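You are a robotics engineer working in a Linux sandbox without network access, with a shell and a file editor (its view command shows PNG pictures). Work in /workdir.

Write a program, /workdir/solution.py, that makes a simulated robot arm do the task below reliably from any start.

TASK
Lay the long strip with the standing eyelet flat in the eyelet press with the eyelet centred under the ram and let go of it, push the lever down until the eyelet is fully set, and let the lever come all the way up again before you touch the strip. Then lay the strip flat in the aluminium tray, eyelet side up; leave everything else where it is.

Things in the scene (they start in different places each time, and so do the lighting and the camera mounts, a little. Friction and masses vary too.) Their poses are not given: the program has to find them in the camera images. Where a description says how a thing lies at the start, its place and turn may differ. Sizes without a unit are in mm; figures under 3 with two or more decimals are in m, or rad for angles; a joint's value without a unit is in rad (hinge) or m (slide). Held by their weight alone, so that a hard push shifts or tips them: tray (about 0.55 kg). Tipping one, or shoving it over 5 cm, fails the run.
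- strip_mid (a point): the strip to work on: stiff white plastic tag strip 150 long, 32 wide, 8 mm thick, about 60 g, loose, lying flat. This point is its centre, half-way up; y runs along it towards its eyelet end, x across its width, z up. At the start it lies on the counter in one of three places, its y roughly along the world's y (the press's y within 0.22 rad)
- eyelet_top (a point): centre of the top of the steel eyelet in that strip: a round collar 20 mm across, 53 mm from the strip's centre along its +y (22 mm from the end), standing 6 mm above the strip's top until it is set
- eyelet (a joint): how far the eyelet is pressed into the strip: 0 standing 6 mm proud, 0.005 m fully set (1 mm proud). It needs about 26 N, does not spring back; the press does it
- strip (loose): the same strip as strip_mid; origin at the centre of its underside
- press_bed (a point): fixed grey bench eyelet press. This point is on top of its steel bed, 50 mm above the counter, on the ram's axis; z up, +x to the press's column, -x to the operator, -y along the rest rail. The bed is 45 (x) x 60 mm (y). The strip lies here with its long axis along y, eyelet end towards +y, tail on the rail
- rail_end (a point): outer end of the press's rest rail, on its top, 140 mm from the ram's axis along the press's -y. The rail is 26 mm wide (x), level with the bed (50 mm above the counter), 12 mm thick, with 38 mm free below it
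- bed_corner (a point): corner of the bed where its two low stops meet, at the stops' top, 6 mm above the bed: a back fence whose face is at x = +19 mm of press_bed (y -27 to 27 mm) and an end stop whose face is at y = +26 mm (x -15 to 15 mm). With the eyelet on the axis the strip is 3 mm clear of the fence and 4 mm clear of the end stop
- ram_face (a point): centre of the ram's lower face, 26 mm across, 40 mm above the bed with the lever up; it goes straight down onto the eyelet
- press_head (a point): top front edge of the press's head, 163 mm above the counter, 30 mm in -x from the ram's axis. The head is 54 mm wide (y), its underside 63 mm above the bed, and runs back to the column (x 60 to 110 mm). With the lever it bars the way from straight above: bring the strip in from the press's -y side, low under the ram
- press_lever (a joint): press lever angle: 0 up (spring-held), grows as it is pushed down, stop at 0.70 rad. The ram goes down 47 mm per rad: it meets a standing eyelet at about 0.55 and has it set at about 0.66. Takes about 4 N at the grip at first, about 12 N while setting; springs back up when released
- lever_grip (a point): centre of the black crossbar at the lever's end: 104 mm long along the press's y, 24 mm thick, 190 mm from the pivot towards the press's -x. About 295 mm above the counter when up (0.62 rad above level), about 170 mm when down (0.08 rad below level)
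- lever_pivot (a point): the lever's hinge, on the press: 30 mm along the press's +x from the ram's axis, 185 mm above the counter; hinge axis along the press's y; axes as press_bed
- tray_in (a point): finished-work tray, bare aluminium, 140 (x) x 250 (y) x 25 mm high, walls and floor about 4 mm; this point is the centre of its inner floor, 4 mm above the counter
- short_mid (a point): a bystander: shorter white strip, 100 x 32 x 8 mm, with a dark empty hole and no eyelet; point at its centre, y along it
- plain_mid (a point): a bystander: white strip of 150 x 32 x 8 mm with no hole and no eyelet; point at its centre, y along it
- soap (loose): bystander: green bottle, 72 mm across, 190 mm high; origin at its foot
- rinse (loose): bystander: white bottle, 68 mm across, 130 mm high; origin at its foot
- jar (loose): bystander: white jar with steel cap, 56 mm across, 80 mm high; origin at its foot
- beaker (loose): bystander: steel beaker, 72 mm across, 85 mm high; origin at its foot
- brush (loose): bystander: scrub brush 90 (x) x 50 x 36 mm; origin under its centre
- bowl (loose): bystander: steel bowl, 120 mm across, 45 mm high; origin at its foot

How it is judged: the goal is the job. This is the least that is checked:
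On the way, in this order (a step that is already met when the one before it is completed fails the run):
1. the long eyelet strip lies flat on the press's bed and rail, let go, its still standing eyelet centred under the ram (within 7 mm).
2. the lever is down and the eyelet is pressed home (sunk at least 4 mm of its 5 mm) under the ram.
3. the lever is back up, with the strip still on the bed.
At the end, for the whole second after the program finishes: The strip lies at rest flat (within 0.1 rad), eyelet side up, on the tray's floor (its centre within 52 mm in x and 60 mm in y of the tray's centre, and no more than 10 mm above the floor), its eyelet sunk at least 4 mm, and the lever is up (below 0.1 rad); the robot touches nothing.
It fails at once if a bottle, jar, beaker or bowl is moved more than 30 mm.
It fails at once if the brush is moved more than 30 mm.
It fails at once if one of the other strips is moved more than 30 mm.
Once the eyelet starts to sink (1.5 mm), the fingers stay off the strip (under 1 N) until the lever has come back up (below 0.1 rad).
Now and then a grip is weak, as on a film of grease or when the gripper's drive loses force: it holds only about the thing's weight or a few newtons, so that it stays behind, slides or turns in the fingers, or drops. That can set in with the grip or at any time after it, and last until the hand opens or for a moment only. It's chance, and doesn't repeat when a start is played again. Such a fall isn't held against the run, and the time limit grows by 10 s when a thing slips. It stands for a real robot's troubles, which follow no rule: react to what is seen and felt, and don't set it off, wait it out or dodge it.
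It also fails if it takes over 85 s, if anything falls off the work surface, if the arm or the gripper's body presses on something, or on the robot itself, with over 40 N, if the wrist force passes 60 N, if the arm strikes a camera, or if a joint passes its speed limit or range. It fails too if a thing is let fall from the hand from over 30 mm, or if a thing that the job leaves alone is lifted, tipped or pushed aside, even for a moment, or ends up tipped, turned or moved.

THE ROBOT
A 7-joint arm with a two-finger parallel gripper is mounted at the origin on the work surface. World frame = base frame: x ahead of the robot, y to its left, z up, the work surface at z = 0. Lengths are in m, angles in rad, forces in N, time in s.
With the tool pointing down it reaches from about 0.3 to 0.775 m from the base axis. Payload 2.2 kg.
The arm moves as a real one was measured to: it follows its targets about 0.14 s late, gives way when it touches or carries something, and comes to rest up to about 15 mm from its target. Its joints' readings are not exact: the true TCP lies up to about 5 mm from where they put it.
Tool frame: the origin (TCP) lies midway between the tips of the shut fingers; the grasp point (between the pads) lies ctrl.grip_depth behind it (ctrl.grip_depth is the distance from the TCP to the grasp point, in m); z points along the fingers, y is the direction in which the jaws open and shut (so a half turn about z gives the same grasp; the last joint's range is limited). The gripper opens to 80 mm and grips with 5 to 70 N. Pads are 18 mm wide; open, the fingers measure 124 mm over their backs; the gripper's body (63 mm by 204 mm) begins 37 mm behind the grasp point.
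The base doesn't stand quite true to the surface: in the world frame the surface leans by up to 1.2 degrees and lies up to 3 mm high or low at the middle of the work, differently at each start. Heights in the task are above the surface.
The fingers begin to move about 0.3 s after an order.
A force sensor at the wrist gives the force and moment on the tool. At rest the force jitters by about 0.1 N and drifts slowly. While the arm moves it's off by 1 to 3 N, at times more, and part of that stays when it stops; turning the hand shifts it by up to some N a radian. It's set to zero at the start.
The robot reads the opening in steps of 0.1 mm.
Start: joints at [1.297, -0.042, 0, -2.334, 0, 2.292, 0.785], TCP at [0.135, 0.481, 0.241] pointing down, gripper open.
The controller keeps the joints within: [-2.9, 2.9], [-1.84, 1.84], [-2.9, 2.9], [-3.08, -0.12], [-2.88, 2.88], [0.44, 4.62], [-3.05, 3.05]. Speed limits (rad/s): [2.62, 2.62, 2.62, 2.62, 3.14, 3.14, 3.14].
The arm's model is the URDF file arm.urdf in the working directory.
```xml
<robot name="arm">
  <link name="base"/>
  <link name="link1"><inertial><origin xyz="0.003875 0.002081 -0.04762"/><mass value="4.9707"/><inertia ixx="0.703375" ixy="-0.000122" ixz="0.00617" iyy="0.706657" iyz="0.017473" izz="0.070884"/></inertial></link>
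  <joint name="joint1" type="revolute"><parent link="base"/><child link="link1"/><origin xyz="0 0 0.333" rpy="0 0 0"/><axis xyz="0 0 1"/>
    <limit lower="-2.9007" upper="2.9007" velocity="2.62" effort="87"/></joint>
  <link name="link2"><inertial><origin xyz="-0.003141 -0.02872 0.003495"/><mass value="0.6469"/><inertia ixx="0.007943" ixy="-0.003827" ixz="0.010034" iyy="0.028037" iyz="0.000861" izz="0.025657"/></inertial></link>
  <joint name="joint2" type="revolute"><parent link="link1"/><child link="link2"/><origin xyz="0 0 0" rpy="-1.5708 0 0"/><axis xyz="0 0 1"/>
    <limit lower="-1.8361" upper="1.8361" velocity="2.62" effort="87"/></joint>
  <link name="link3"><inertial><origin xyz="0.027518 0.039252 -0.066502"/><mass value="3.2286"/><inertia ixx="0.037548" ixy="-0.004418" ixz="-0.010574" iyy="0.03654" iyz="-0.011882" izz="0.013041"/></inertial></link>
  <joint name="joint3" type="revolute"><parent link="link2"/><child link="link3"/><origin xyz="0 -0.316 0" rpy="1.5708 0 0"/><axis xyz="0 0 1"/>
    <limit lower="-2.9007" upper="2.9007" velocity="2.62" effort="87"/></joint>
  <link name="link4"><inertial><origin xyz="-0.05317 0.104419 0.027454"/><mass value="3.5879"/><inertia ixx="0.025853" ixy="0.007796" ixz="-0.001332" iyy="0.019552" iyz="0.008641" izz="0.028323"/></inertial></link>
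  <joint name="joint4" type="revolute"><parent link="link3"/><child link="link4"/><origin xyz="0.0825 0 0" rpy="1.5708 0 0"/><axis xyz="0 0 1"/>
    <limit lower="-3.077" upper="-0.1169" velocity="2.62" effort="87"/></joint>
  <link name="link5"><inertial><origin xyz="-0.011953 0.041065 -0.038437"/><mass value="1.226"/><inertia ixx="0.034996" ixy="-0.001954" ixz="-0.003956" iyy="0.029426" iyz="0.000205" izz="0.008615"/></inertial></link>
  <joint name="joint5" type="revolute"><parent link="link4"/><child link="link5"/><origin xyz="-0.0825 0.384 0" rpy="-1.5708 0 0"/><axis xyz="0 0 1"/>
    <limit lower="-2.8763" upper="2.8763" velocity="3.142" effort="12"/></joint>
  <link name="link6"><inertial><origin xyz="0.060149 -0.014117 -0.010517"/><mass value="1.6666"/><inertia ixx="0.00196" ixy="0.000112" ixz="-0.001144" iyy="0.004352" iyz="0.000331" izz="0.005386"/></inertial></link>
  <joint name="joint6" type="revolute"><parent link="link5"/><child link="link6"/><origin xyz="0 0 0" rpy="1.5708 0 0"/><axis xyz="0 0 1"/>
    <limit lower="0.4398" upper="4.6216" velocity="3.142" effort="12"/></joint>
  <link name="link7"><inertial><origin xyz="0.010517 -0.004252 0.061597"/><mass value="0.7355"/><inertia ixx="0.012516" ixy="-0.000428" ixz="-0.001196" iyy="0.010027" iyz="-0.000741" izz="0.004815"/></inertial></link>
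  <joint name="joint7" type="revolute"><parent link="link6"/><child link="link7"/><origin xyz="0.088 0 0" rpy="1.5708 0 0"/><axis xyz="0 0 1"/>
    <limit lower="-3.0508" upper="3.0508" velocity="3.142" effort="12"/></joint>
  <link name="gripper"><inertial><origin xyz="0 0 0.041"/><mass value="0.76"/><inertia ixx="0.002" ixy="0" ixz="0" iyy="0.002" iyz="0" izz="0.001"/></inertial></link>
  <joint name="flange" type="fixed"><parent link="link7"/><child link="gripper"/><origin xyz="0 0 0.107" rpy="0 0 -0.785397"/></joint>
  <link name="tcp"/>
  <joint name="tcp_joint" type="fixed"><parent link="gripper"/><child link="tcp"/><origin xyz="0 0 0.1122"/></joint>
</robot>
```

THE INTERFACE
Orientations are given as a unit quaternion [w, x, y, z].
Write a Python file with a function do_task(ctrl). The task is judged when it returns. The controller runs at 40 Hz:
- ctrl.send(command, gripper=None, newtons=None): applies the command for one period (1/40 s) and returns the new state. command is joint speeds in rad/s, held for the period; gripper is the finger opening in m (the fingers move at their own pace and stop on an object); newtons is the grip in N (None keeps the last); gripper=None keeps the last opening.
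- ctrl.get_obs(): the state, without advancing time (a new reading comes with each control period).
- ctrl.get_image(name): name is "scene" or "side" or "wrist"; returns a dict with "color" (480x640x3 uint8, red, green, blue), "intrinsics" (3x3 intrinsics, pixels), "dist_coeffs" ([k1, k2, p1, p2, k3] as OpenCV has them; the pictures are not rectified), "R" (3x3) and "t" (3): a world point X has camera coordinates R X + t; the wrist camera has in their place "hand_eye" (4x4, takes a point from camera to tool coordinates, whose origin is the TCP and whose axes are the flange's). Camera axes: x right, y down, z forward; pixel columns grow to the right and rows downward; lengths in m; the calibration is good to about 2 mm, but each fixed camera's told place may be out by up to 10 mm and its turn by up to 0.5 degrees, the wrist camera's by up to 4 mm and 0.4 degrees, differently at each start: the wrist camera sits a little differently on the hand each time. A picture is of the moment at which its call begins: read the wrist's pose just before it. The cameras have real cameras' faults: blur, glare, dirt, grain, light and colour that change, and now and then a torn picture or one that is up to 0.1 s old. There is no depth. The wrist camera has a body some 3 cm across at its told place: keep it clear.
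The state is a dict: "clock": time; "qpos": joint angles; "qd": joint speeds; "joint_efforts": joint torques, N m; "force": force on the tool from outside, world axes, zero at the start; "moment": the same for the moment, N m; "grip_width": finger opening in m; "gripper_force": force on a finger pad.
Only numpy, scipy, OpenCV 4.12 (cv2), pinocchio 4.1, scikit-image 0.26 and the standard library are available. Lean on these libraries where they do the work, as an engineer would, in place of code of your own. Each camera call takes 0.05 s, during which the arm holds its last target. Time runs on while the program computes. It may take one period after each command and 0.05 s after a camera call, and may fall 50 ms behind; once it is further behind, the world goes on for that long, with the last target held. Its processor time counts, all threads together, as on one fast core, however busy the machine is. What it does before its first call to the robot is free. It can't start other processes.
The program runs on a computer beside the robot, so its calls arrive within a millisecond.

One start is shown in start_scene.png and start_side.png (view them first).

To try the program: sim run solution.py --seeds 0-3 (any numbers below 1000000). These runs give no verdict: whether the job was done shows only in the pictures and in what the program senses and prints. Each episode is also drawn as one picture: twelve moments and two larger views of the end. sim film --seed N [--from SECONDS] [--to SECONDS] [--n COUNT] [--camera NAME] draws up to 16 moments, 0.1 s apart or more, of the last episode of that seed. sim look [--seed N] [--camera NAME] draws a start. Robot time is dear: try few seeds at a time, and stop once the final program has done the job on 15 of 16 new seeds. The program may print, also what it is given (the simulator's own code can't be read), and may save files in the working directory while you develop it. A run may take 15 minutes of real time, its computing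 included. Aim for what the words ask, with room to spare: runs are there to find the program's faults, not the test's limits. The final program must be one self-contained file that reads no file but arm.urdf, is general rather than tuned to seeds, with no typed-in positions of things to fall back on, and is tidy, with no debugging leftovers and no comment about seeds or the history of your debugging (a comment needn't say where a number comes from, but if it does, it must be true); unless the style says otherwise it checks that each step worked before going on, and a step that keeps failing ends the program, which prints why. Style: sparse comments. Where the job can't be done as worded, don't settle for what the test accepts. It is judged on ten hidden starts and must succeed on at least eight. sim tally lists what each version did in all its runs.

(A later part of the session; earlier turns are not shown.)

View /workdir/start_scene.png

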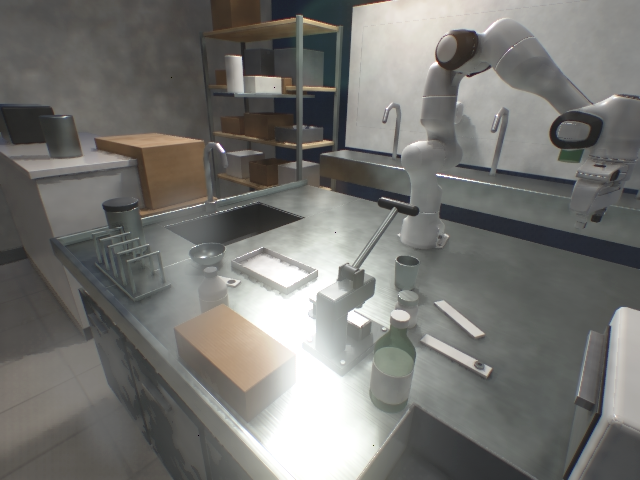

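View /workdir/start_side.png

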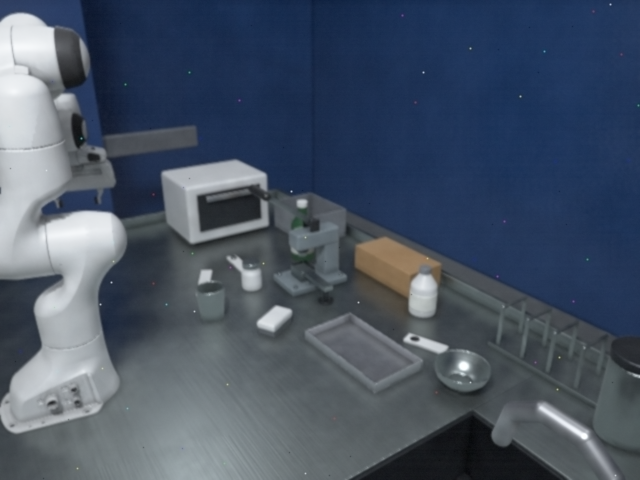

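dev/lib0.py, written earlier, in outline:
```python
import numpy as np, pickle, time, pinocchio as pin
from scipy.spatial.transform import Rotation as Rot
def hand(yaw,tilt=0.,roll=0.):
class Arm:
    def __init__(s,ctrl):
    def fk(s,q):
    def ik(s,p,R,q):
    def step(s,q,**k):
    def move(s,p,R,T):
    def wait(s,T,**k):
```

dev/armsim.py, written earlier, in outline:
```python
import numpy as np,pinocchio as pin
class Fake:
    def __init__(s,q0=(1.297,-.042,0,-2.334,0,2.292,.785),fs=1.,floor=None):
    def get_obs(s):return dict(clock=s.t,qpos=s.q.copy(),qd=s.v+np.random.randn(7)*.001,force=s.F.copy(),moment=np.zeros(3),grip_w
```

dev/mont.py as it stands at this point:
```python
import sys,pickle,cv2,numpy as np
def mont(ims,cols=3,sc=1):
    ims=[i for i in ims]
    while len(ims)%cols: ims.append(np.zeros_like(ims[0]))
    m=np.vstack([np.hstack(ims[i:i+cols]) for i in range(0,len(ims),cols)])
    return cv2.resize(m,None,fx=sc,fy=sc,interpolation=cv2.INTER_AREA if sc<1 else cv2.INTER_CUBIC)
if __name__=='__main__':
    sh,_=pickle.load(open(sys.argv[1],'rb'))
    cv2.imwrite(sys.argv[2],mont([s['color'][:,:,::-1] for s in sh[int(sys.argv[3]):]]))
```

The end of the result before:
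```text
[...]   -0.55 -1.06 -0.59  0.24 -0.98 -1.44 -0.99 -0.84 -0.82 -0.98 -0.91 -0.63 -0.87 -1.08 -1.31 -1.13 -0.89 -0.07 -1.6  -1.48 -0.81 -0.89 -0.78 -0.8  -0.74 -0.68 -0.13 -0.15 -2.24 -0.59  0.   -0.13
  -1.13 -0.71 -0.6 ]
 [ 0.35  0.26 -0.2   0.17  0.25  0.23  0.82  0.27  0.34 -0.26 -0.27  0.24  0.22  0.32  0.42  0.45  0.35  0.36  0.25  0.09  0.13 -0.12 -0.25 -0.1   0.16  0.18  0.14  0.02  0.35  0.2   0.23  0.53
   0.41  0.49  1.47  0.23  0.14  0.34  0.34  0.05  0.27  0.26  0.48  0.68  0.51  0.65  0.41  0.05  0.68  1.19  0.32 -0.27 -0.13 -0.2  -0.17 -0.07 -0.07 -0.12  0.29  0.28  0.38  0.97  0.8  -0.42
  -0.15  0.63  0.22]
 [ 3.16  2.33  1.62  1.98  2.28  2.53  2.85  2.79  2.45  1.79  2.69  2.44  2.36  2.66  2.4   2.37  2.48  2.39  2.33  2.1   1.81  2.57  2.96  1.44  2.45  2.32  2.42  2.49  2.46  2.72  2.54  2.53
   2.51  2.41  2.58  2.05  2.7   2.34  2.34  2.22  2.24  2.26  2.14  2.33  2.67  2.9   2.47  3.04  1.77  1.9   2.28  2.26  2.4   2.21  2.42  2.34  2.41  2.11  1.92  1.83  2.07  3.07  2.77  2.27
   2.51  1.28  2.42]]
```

```bash
cd /workdir; cat > dev/tune.py <<'E'
import sys;sys.path.insert(0,'dev')
from lib0 import *
from armsim import Fake
np.set_printoptions(precision=2,suppress=True,linewidth=200)
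FR=np.array([.7,1.45,.7,.85,1.07,.49,.39])
class A2(Arm):
    def __init__(s,c,P):
        super().__init__(c);s.P=P;s.h=[s.qd.copy()]*3;s.I=np.zeros(7);s.g=s.m.getFrameId('gripper');s.E=[];s.V=[]
    def step(s,q,**k):
        kp,ki,kf,lam,v0,kd=s.P
        s.h=s.h[1:]+[q];v=(s.h[2]-s.h[1])/DT;vp=(s.h[1]-s.h[0])/DT;acc=(v-vp)/DT
        J=pin.computeFrameJacobian(s.m,s.d,q,s.g,pin.LOCAL_WORLD_ALIGNED)
        K=np.diag([40,30,50,25,35,25,10.])+J.T@np.diag([400]*3+[15]*3)@J;D=np.diag([4,6,5,5,3,2,1.])+J.T@np.diag([37]*3+[2]*3)@J
        e=s.h[0]-s.o['qpos']
        tau=pin.rnea(s.m,s.d,q,v,acc)-pin.computeGeneralizedGravity(s.m,s.d,q)+D@(v+kd*(vp-s.o['qd']))+kf*FR*np.tanh((v+lam*e)/v0)
        s.I=np.clip(s.I+ki*DT*e,-.04,.04)
        cmd=s.h[1]+np.linalg.solve(K,tau)+kp*e+s.I
        s.V.append(np.abs(cmd-s.qc).max()/DT)
        Arm.step(s,cmd)
        Td=s.fk(s.h[1]);T=s.fk(s.o['qpos']);s.E.append((np.linalg.norm(Td[:3,3]-T[:3,3])*1e3,np.linalg.norm(pin.log3(Td[:3,:3].T@T[:3,:3]))*1e3))
def test(P,fs=1):
    a=A2(Fake(fs=fs),P);out=[]
    for p,t,T in [((.47,.27,.40),.31,1.6),((.58,-.15,.28),.3,1.5),((.58,-.1,.07),.3,1.2),((.58,-.09,.07),.3,.5),((.583,-.09,.07),.3,.4),((.583,-.09,.055),.3,1.),((.583,-.02,.055),.3,1.)]:
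        n=len(a.E);a.move(p,hand(np.pi/2,t),T);m=np.max(a.E[n:],0);a.wait(.25);e=a.E[-1];a.wait(.25);out.append([m[0],e[0],e[1],a.E[-1][0],np.abs(a.o['qd']).max()*1e3])
    o=np.array(out);print(P,fs,'track',o[:,0],'rest',o[:,1].max().round(2),o[:,2].max().round(2),o[:,3].max().round(2),'qd',o[:,4].max().round(1),'vmax',max(a.V).round(2))
for P in [(0,0,.9,0,.01,0),(1,3,.8,0,.01,0),(1,3,.8,3,.01,0),(1,3,.8,5,.02,.3),(1.5,5,.8,5,.02,.5),(1,5,.7,8,.02,.5),(2,6,.7,4,.02,.7),(1,3,.9,10,.03,.5)]:
    for fs in (.75,1,1.3):test(P,fs)
E
python3 dev/tune.py
```

```text
(0, 0, 0.9, 0, 0.01, 0) 0.75 track [ 9.6  10.32  5.27  3.84  2.47  3.2   3.19] rest 5.27 7.99 5.27 qd 3.3 vmax 1.72
(0, 0, 0.9, 0, 0.01, 0) 1 track [ 9.99 10.89  5.19  3.21  3.23  2.83  4.34] rest 3.86 9.76 3.86 qd 2.8 vmax 1.72
(0, 0, 0.9, 0, 0.01, 0) 1.3 track [10.85 11.56  7.55  3.36  4.52  4.77  6.14] rest 4.77 16.48 4.77 qd 2.0 vmax 1.72
(1, 3, 0.8, 0, 0.01, 0) 0.75 track [3.44 5.35 5.28 1.45 1.78 2.24 2.03] rest 2.6 3.46 1.93 qd 12.4 vmax 1.76
(1, 3, 0.8, 0, 0.01, 0) 1 track [4.23 5.48 6.34 1.31 1.54 2.43 3.21] rest 3.19 5.3 2.48 qd 3.4 vmax 1.77
(1, 3, 0.8, 0, 0.01, 0) 1.3 track [5.36 6.85 6.55 2.2  1.97 2.81 5.27] rest 3.67 8.07 2.74 qd 7.7 vmax 1.85
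(1, 3, 0.8, 3, 0.01, 0) 0.75 track [3.43 5.56 2.28 1.06 0.95 1.16 1.41] rest 1.48 3.88 1.14 qd 4.7 vmax 1.76
(1, 3, 0.8, 3, 0.01, 0) 1 track [4.24 5.56 3.96 1.49 1.07 0.93 3.24] rest 2.11 3.2 1.86 qd 9.0 vmax 1.77
(1, 3, 0.8, 3, 0.01, 0) 1.3 track [5.38 6.8  5.9  2.46 1.91 3.15 4.91] rest 2.68 6.36 2.32 qd 3.4 vmax 1.85
(1, 3, 0.8, 5, 0.02, 0.3) 0.75 track [3.16 4.01 2.14 1.09 0.78 1.03 1.94] rest 1.85 2.79 1.24 qd 3.8 vmax 1.75
(1, 3, 0.8, 5, 0.02, 0.3) 1 track [3.59 4.51 3.7  1.62 1.08 1.25 3.4 ] rest 2.45 4.35 1.87 qd 7.0 vmax 1.75
(1, 3, 0.8, 5, 0.02, 0.3) 1.3 track [4.63 5.82 4.67 2.62 1.58 2.97 4.96] rest 3.1 6.87 2.36 qd 8.2 vmax 1.78
(1.5, 5, 0.8, 5, 0.02, 0.5) 0.75 track [2.27 3.15 1.91 0.87 0.69 1.06 1.75] rest 1.43 2.23 0.87 qd 4.7 vmax 1.75
(1.5, 5, 0.8, 5, 0.02, 0.5) 1 track [2.71 3.32 1.65 1.38 1.01 0.9  3.01] rest 1.6 3.95 1.34 qd 5.2 vmax 1.76
(1.5, 5, 0.8, 5, 0.02, 0.5) 1.3 track [3.54 4.52 2.39 2.32 1.44 2.04 4.31] rest 1.67 5.31 1.35 qd 3.4 vmax 1.76
(1, 5, 0.7, 8, 0.02, 0.5) 0.75 track [2.66 4.02 1.9  1.1  0.9  0.82 2.46] rest 1.63 2.52 1.12 qd 5.2 vmax 1.75
(1, 5, 0.7, 8, 0.02, 0.5) 1 track [3.42 4.25 3.78 1.95 1.4  1.03 3.79] rest 2.11 3.6 1.46 qd 7.7 vmax 1.76
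(1, 5, 0.7, 8, 0.02, 0.5) 1.3 track [4.37 5.91 5.41 2.61 1.79 2.49 5.17] rest 3.02 5.73 1.87 qd 19.1 vmax 1.79
(2, 6, 0.7, 4, 0.02, 0.7) 0.75 track [1.89 2.3  1.13 0.77 0.74 0.77 1.89] rest 1.2 2.21 0.95 qd 7.0 vmax 1.74
(2, 6, 0.7, 4, 0.02, 0.7) 1 track [2.42 2.91 1.73 1.45 1.08 0.92 2.91] rest 1.23 4.11 1.22 qd 5.0 vmax 1.78
(2, 6, 0.7, 4, 0.02, 0.7) 1.3 track [3.18 3.9  2.54 1.81 1.44 1.89 4.03] rest 1.63 5.45 1.31 qd 5.3 vmax 1.8
(1, 3, 0.9, 10, 0.03, 0.5) 0.75 track [3.05 3.53 1.72 0.84 0.77 0.77 1.77] rest 1.62 2.58 1.23 qd 2.6 vmax 1.74
(1, 3, 0.9, 10, 0.03, 0.5) 1 track [3.05 3.98 2.6  1.48 0.96 0.86 2.97] rest 2.13 4.11 1.73 qd 4.1 vmax 1.74
(1, 3, 0.9, 10, 0.03, 0.5) 1.3 track [3.87 4.9  3.75 2.51 1.43 2.29 4.3 ] rest 2.75 5.76 2.3 qd 4.1 vmax 1.75
```

```bash
cd /workdir; sed -i 's/^for P in .*/for P in [(2,6,.8,10,.02,.7),(2,10,.8,10,.02,.7),(2,8,.8,15,.03,.7),(2.5,10,.8,12,.025,1.)]:/' dev/tune.py; python3 dev/tune.py
cat > dev/lib1.py <<'E'
import pickle, time
import cv2
import numpy as np
import pinocchio as pin
from scipy.spatial.transform import Rotation
DT=1/40
def pose(p, yaw=0.0):
    T=np.eye(4);T[:3,:3]=Rotation.from_euler('z',yaw).as_matrix();T[:3,3]=p;return T
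def hand(p,yaw,lean):
    T=pose(p,yaw);T[:3,:3]=T[:3,:3]@np.array([[0,1,0],[1,0,0],[0,0,-1.]])@Rotation.from_euler('y',lean).as_matrix();return T
class Arm:
    KJ=np.diag([40,30,50,25,35,25,10.]);KC=np.diag([400.]*3+[15]*3);DJ=np.diag([4,6,5,5,3,2,1.]);DC=np.diag([37.]*3+[2]*3)
    FR=np.array([.7,1.45,.7,.85,1.07,.49,.39])
    def __init__(s,ctrl):
        s.c=ctrl;s.m=pin.buildModelFromUrdf('arm.urdf');s.d=s.m.createData();s.f=s.m.getFrameId('tcp');s.g=s.m.getFrameId('gripper')
        s.o=ctrl.get_obs();s.qc=s.o['qpos'].copy();s.h=[s.qc.copy()]*3;s.I=np.zeros(7);s.log=[];s.shots=[]
    def fk(s,q):
        pin.framesForwardKinematics(s.m,s.d,q);return s.d.oMf[s.f].homogeneous.copy()
    def ik(s,G,q,q3):
        q=q.copy();q[2]=q3;k=[0,1,3,4,5,6]
        for i in range(30):
            T=s.fk(q);e=np.r_[G[:3,3]-T[:3,3],pin.log3(G[:3,:3]@T[:3,:3].T)]
            if np.abs(e).max()<1e-6:break
            J=pin.computeFrameJacobian(s.m,s.d,q,s.f,pin.LOCAL_WORLD_ALIGNED)[:,k]
            q[k]+=J.T@np.linalg.solve(J@J.T+1e-6*np.eye(6),e)
        return q
    def step(s,q,**k):
        s.h=s.h[1:]+[q];v=(s.h[2]-s.h[1])/DT;vp=(s.h[1]-s.h[0])/DT;acc=(v-vp)/DT
        J=pin.computeFrameJacobian(s.m,s.d,q,s.g,pin.LOCAL_WORLD_ALIGNED)
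        K=s.KJ+J.T@s.KC@J;D=s.DJ+J.T@s.DC@J
        e=s.h[0]-s.o['qpos']
        tau=pin.rnea(s.m,s.d,q,v,acc)-pin.computeGeneralizedGravity(s.m,s.d,q)+D@(v+.7*(vp-s.o['qd']))+.8*s.FR*np.tanh((v+12*e)/.03)
        s.I=np.clip(s.I+8*DT*e,-.04,.04)
        cmd=s.h[1]+np.linalg.solve(K,tau)+2*e+s.I
        u=np.clip((cmd-s.qc)/DT,-2.2,2.2);s.o=s.c.send(u,**k);s.qc=s.qc+u*DT
        s.log.append(np.r_[s.o['clock'],s.qc,s.o['qpos'],s.o['force'],s.h[1],s.o['qd']])
    def move(s,G,T,q3=0):
        q=s.h[2];T0=s.fk(q);w=pin.log3(G[:3,:3]@T0[:3,:3].T);n=int(T/DT);q30=q[2]
        for i in range(1,n+1):
            u=i/n;u=u**3*(10-15*u+6*u*u);X=T0+u*(G-T0);X[:3,:3]=pin.exp3(u*w)@T0[:3,:3]
            q=s.ik(X,q,q30+u*(q3-q30));s.step(q)
    def wait(s,T,**k):
        for i in range(int(T/DT)):s.step(s.h[2],**k)
    def shot(s,name='wrist'):
        o=s.c.get_obs();im=s.c.get_image(name);im['T']=s.fk(o['qpos']);im['q']=o['qpos'];im['name']=name;im['w']=o['grip_width'];s.shots.append(im);s.o=s.c.get_obs();return im
E
cat dev/lib1.py > dev/p3.py; cat >> dev/p3.py <<'E'
def do_task(ctrl):
    np.set_printoptions(precision=2,suppress=True)
    a=Arm(ctrl);a.shot('scene');a.shot('side');a.shot()
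    out=[]
    for p,t,T in [((.44,.36,.40),.31,1.6),((.56,.24,.40),.31,.9),((.56,.02,.42),.36,1.1),((.47,-.12,.40),.36,.9),((.53,-.27,.40),.31,.9)]:
        G=hand(p,0,t);a.move(G,T);a.wait(.25);im=a.shot()
        out.append([np.linalg.norm(im['T'][:3,3]-p)*1e3,np.abs(a.o['qd']).max()*1e3])
    L=np.array(a.log);print(np.array(out).T,np.abs(L[:,8:15]-L[:,18:25]).max(0)*1e3)
    pickle.dump((a.shots,L),open(f'dev/data/s_{int(a.shots[0]["t"][0]*1e5)}.pkl','wb'));print(int(a.shots[0]["t"][0]*1e5))
E
sim run dev/p3.py --seeds 0-1
```

```text
(2, 6, 0.8, 10, 0.02, 0.7) 0.75 track [1.84 2.31 1.11 0.58 0.65 0.86 1.44] rest 1.11 1.4 0.71 qd 4.5 vmax 1.75
(2, 6, 0.8, 10, 0.02, 0.7) 1 track [2.2  2.66 1.42 1.07 1.07 0.54 2.46] rest 1.13 2.57 1.05 qd 4.0 vmax 1.75
(2, 6, 0.8, 10, 0.02, 0.7) 1.3 track [2.92 3.55 2.37 1.77 1.24 0.86 3.49] rest 1.19 3.65 1.19 qd 4.8 vmax 1.81
(2, 10, 0.8, 10, 0.02, 0.7) 0.75 track [1.64 2.95 1.11 0.71 0.76 1.08 1.48] rest 0.81 1.47 0.4 qd 3.0 vmax 1.75
(2, 10, 0.8, 10, 0.02, 0.7) 1 track [2.14 3.05 1.38 1.1  1.16 0.52 2.61] rest 0.97 2.03 0.5 qd 5.2 vmax 1.77
(2, 10, 0.8, 10, 0.02, 0.7) 1.3 track [2.83 3.46 2.01 1.57 1.44 0.75 3.43] rest 1.12 3.26 0.98 qd 7.3 vmax 1.8
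(2, 8, 0.8, 15, 0.03, 0.7) 0.75 track [1.73 2.68 1.22 0.74 0.74 0.7  1.69] rest 0.93 1.6 0.75 qd 3.6 vmax 1.75
(2, 8, 0.8, 15, 0.03, 0.7) 1 track [2.22 2.7  1.5  1.23 1.27 0.84 2.67] rest 0.99 2.21 0.99 qd 5.3 vmax 1.78
(2, 8, 0.8, 15, 0.03, 0.7) 1.3 track [2.92 3.66 2.26 1.78 1.33 0.93 3.62] rest 1.07 3.46 1.07 qd 10.4 vmax 1.83
(2.5, 10, 0.8, 12, 0.025, 1.0) 0.75 track [1.41 1.95 1.09 0.98 0.65 0.67 1.39] rest 0.81 1.53 0.64 qd 3.6 vmax 1.83
(2.5, 10, 0.8, 12, 0.025, 1.0) 1 track [1.83 2.   2.02 1.17 1.07 0.57 2.23] rest 0.86 1.82 0.85 qd 3.3 vmax 1.86
(2.5, 10, 0.8, 12, 0.025, 1.0) 1.3 track [2.38 2.95 2.88 1.59 1.15 0.77 3.06] rest 1.09 2.87 1.04 qd 5.0 vmax 1.92
seed 0: ran (8.35 s)
  peaks (forces smoothed over 0.04 s; joint_speed as a share of its limit): {'wrist_N': 2.22, 'joint_speed': 0.44}
  printed:
    [[1.09 1.13 1.   0.68 0.82]
     [2.38 4.4  2.87 2.5  2.39]] [ 4.8  14.22  0.95 13.4   5.26  5.13  5.79]
    36540
seed 1: ran (8.35 s)
  peaks (forces smoothed over 0.04 s; joint_speed as a share of its limit): {'wrist_N': 2.22, 'joint_speed': 0.44}
  printed:
    [[1.09 1.14 1.   0.65 0.83]
     [1.92 2.36 1.58 0.76 4.14]] [ 4.8  14.18  0.99 13.32  5.3   5.14  5.88]
    40800
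seed 0 drawn, picture: /workdir/pics/film_7_0.png
seed 1 drawn, picture: /workdir/pics/film_7_1.png
2 run
```

```bash
cd /workdir; sim run dev/p3.py --seeds 2-11 | grep -E "^seed.*ran|^    [0-9]+$" | paste - - | tee dev/ids.txt; python3 - <<'E'
import os,re
ids={0:36540,1:40800}
for l in open('dev/ids.txt'): ids[int(l.split()[1][:-1])]=int(l.split()[-1])
for k,v in ids.items(): os.rename(f'dev/data/s_{v}.pkl',f'dev/data/s{k}.pkl')
import sys;sys.path.insert(0,'dev')
from mont import *
for j in range(2):
  ims=[]
  for k in range(6*j,6*j+6):
    sh,_=pickle.load(open(f'dev/data/s{k}.pkl','rb'));ims+=[s['color'][:,:,::-1] for s in sh[3:]]
  cv2.imwrite(f'dev/m{j}.png',mont(ims,5,.62))
E
```

View /workdir/dev/m0.png

View /workdir/dev/m1.png

```text
seed 2: ran (8.35 s)	    37560
seed 3: ran (8.35 s)	    40483
seed 4: ran (8.35 s)	    36179
seed 5: ran (8.35 s)	    40546
seed 6: ran (8.35 s)	    37081
seed 7: ran (8.35 s)	    38222
seed 8: ran (8.35 s)	    38215
seed 9: ran (8.35 s)	    34698
seed 10: ran (8.35 s)	    39809
seed 11: ran (8.35 s)	    37918
```

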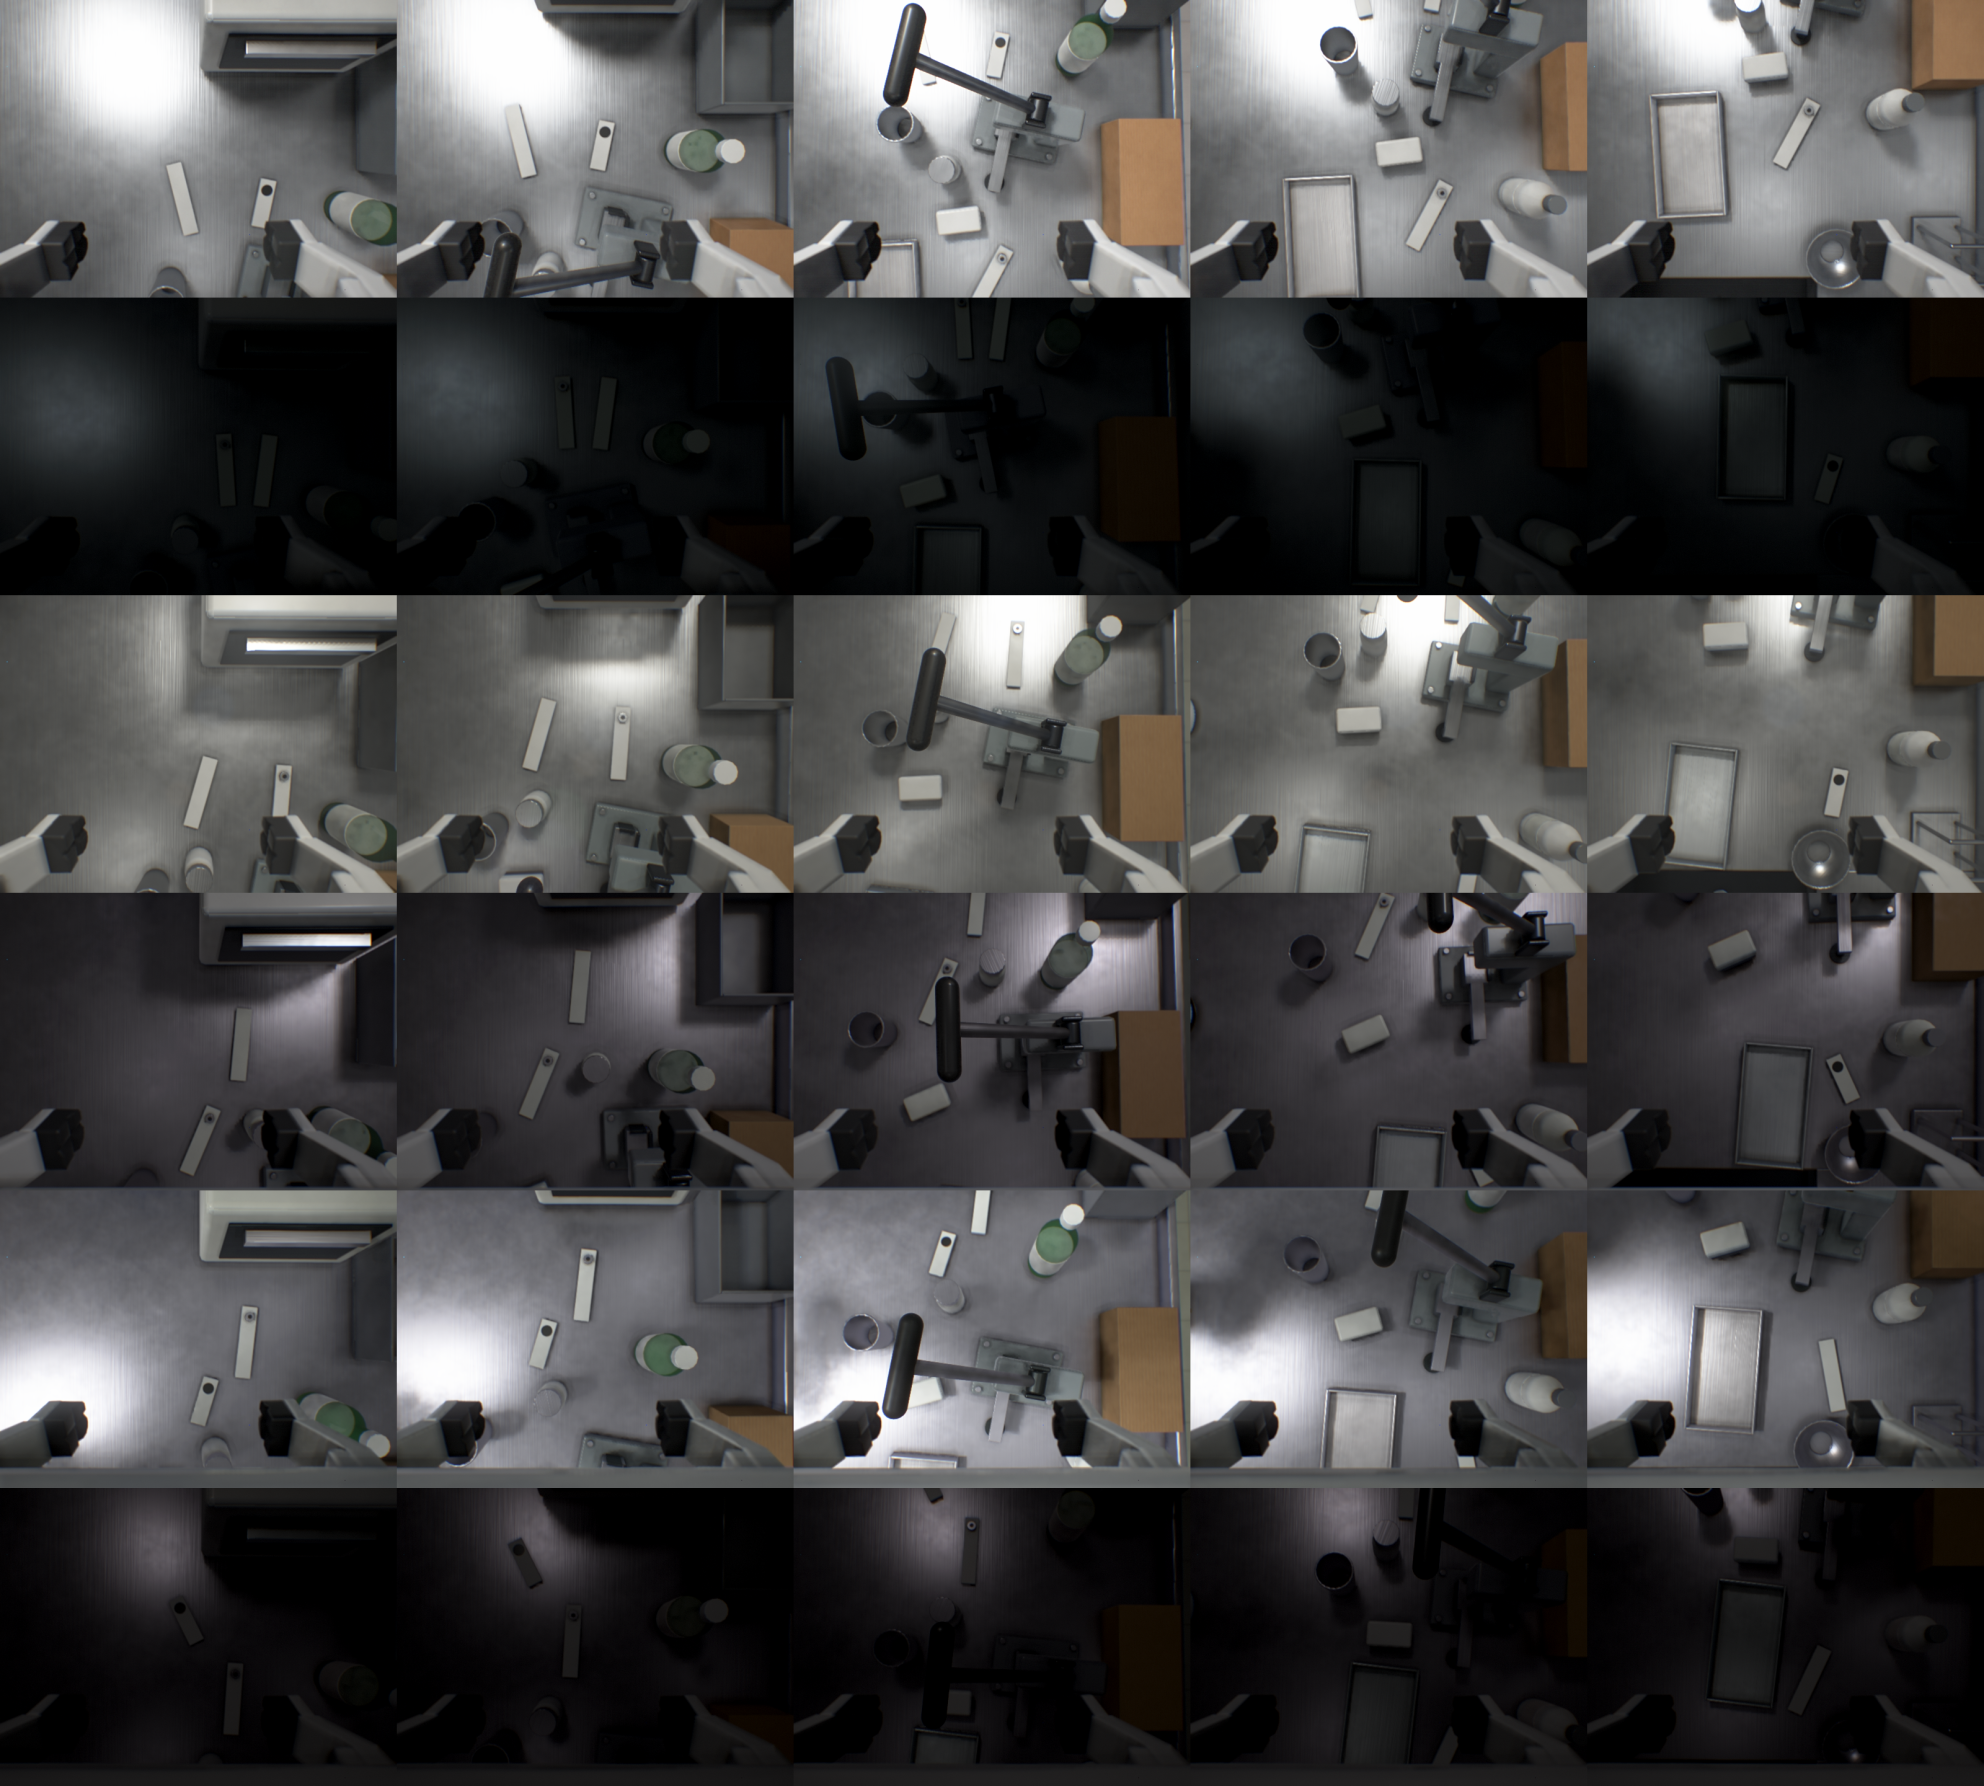

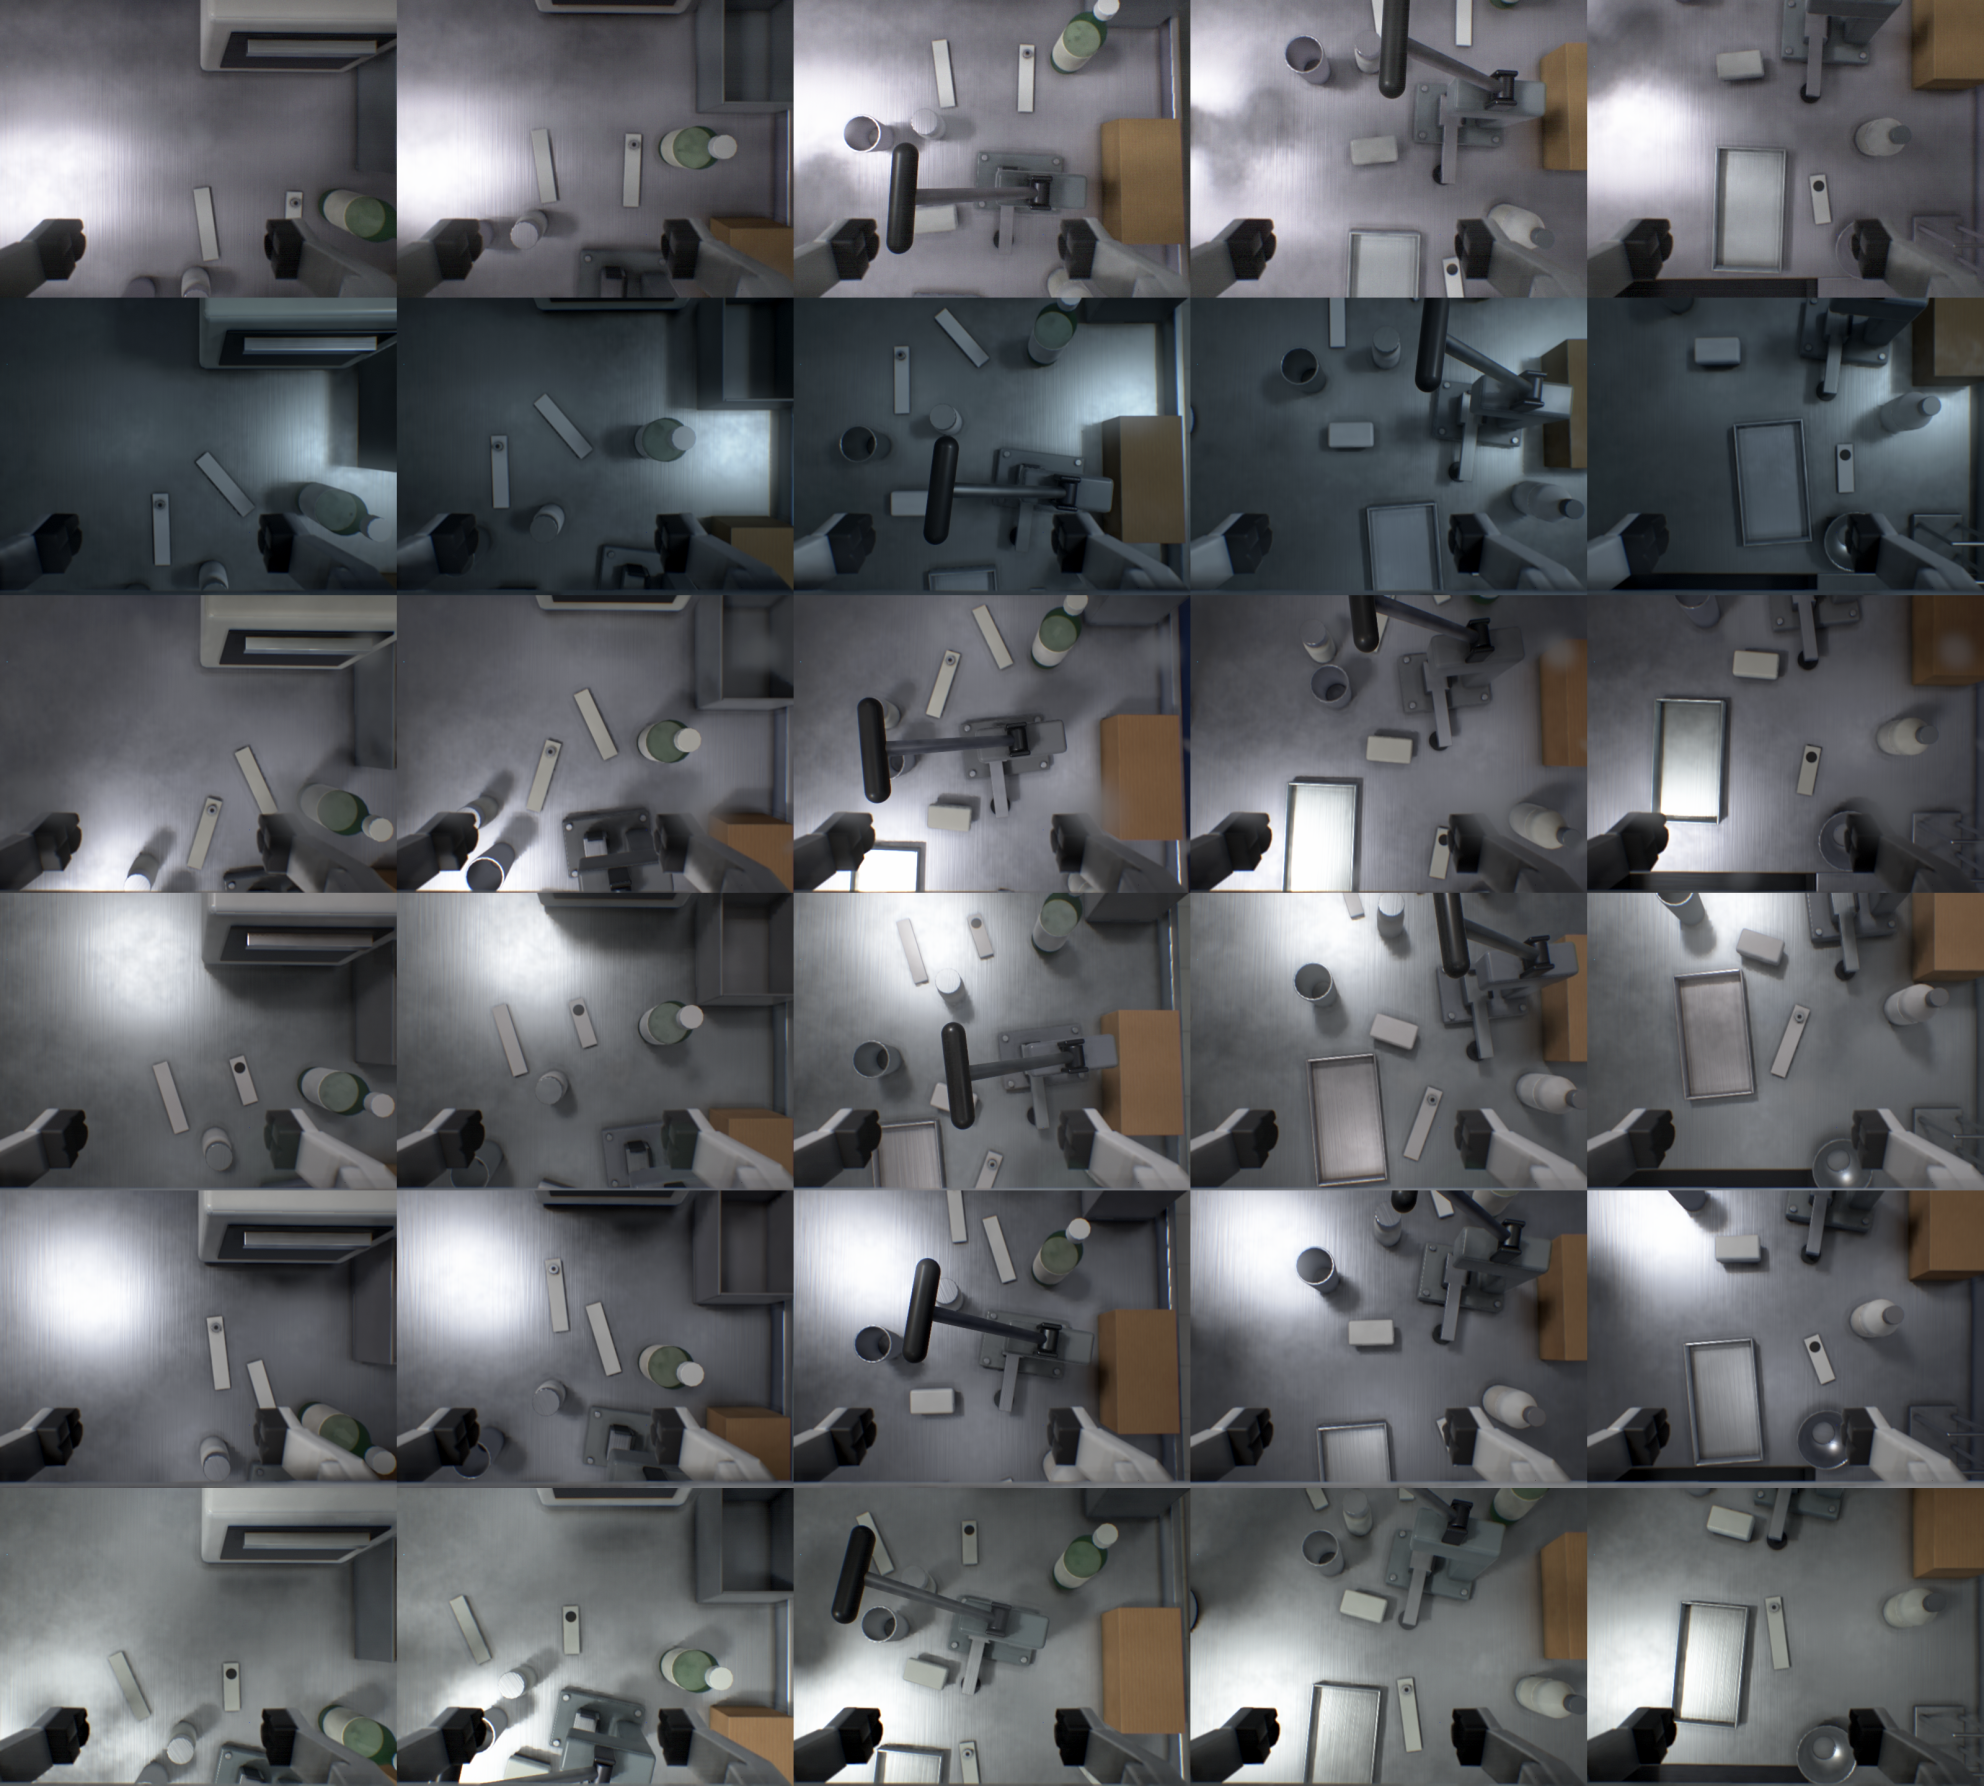

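```bash
cd /workdir; cat > dev/tri.py <<'E'
import pickle,numpy as np,cv2
from scipy.optimize import least_squares
from scipy.spatial.transform import Rotation as Rot
np.set_printoptions(precision=1,suppress=True,linewidth=200)
sh,_=pickle.load(open('dev/data/p2.pkl','rb'))
V=sh[6:14]
def mp(i,u,v): return (i,(u-960*(i%2)+.5)/1.5-.5,(v-720*((i//2)%2)+.5)/1.5-.5)
P={
'railL':([-13,-140,50],[(0,516,629),(1,1410,438),(2,428,1140),(3,1388,1244),(4,413,465),(5,1349,373),(6,429,1080),(7,1296,1158)]),
'railR':([13,-140,50],[(0,546,629),(1,1442,438),(2,467,1140),(3,1455,1245),(4,504,467),(5,1433,374),(6,495,1080),(7,1345,1141)]),
'bedL':([-22.5,-30,50],[(1,1396,293),(2,420,986),(3,1376,980),(4,394,96),(6,421,904),(7,1223,1018)]),
'b1':(None,[(0,467,505),(1,1361,316),(2,381,1027),(3,1319,1043),(4,318,189),(5,1252,102),(6,367,967),(7,1194,1083)]),
'b2':(None,[(1,1553,316),(2,587,1027),(3,1644,1046),(4,757,201),(5,1690,115),(6,659,967),(7,1419,1007)]),
'b3':(None,[(0,467,388),(2,388,917),(3,1335,878),(6,386,865),(7,1163,987)]),
'b4':(None,[(0,650,388)]),
'foot':(None,[(1,1425,412),(2,449,1137),(3,1425,1222),(4,461,430),(5,1397,338),(6,463,1120),(7,1323,1172)]),
'baseTL':(None,[(0,448,374),(2,372,912),(3,1311,870)]),
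'baseBL':(None,[(1,1343,332),(2,364,1044),(3,1292,1068),(4,284,226),(5,1219,138),(6,342,988),(7,1178,1106)]),
'baseBR':(None,[(1,1572,332),(2,605,1044),(3,1674,1072),(4,792,236),(5,1724,148),(6,686,988),(7,1446,1020)]),
'baseBL0':(None,[(3,1304,1088),(4,305,248),(5,1239,162),(6,346,1010),(7,1186,1124)]),
'colL':(None,[(2,533,1003),(3,1557,1002),(4,641,138),(5,1578,54),(6,580,941),(7,1351,1003)]),
'colR':(None,[(2,594,1003),(3,1652,1004),(4,772,140),(5,1706,54),(6,672,942),(7,1415,985)]),
'headTL':([-30,27,163],[(0,508,438),(1,1378,168),(2,396,802),(7,1126,794)]),
'headTR':([110,27,163],[(0,738,438),(1,1621,170),(2,638,804),(7,1384,745)]),
'headBR':([110,-27,163],[(0,738,526),(1,1621,262),(2,645,874),(7,1418,780)]),
'cheekA':(None,[(0,595,446),(1,1459,149),(2,475,749)]),
'cheekB':(None,[(0,650,447),(1,1518,149),(2,531,750)]),
'cheekC':(None,[(0,592,541),(1,1459,243),(2,475,814),(7,1215,735)]),
'cheekD':(None,[(1,1518,243),(2,534,815),(7,1281,728)]),
'cheekC0':(None,[(1,1457,256),(2,474,869),(3,1480,735),(7,1237,816)]),
'barEnd':(None,[(0,263,685),(1,1034,226)]),
'jar':(None,[(0,394,617),(1,1275,412),(2,272,1095),(3,1112,1165),(6,174,984)]),
'eye':(None,[(1,1485,600),(2,524,1373),(7,1544,1387)]),
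}
names=[k for k in P if P[k][0] is None and len(P[k][1])>1]
def proj(i,X,x):
    s=V[i];H=s['hand_eye'].copy();H[:3,3]+=x[6:9]/1e3;H[:3,:3]=H[:3,:3]@Rot.from_rotvec(x[9:12]/1e3).as_matrix()
    W=Rot.from_rotvec(x[3:6]/1e3).apply(X)/1e3+x[:3]/1e3
    C=np.linalg.inv(s['T']@H);c=C[:3,:3]@W+C[:3,3]
    return cv2.projectPoints(c[None],np.zeros(3),np.zeros(3),s['intrinsics'],s['dist_coeffs'])[0].ravel()
def res(x):
    r=[x[6:9]/3,x[9:12]/4]
    for k,(X,ob) in P.items():
        if X is None:
            if k not in names:continue
            j=names.index(k);X=x[12+3*j:15+3*j]
        for o in ob:
            i,u,v=mp(*o);r.append((proj(i,np.array(X,float),x)-[u,v])*(.3 if 'head' in k else 1))
    return np.concatenate(r)
x=np.r_[600,130,0,0,0,-200,np.zeros(6),np.zeros(3*len(names))]
r=least_squares(res,x,loss='soft_l1');x=r.x
print(x[:12],np.std(r.fun))
for j,k in enumerate(names):print(k,x[12+3*j:15+3*j])
np.save('dev/data/p2fit.npy',x[:12])
E
python3 dev/tri.py; python3 - <<'E'
import sys;sys.path.insert(0,'dev')
from mont import *
sh,_=pickle.load(open('dev/data/p2.pkl','rb'))
s=sh[2];im=cv2.undistort(s['color'],s['intrinsics'],s['dist_coeffs'])[:,:,::-1]
im=(255*(im/255.)**.7).astype(np.uint8)
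cv2.imwrite('dev/m0.png',cv2.resize(np.hstack([im[340:480,0:160],im[340:480,410:640]]),None,fx=5,fy=5,interpolation=cv2.INTER_CUBIC))
E
```

View /workdir/dev/m0.png

```text
[ 614.1  135.2    8.8   25.8    1.1 -222.     2.1   -0.9   -1.4    8.1   10.9    8.6] 1.1846199420385801
b1 [-50.4 -48.9  26.1]
b2 [ 98.5 -48.9  26.9]
b3 [-51.2  46.9  24.3]
foot [  -0.3 -126.4    3.4]
baseTL [-65.8  57.5  18. ]
baseBL [-62.4 -60.5  22.8]
baseBR [112.4 -59.6  22.4]
baseBL0 [-60.1 -62.9   7.8]
colL [ 59.8 -27.7  26.7]
colR [105.9 -26.   24.7]
cheekA [ 14.9  27.6 192.4]
cheekB [ 43.9  27.  192.8]
cheekC [ 14.2 -21.1 197.9]
cheekD [ 42.8 -22.4 197.5]
cheekC0 [ 14.9 -24.1 163. ]
barEnd [-124.   -36.8  297.7]
jar [-104.7 -119.3   79.5]
eye [  49.7 -279.1   15.3]
```

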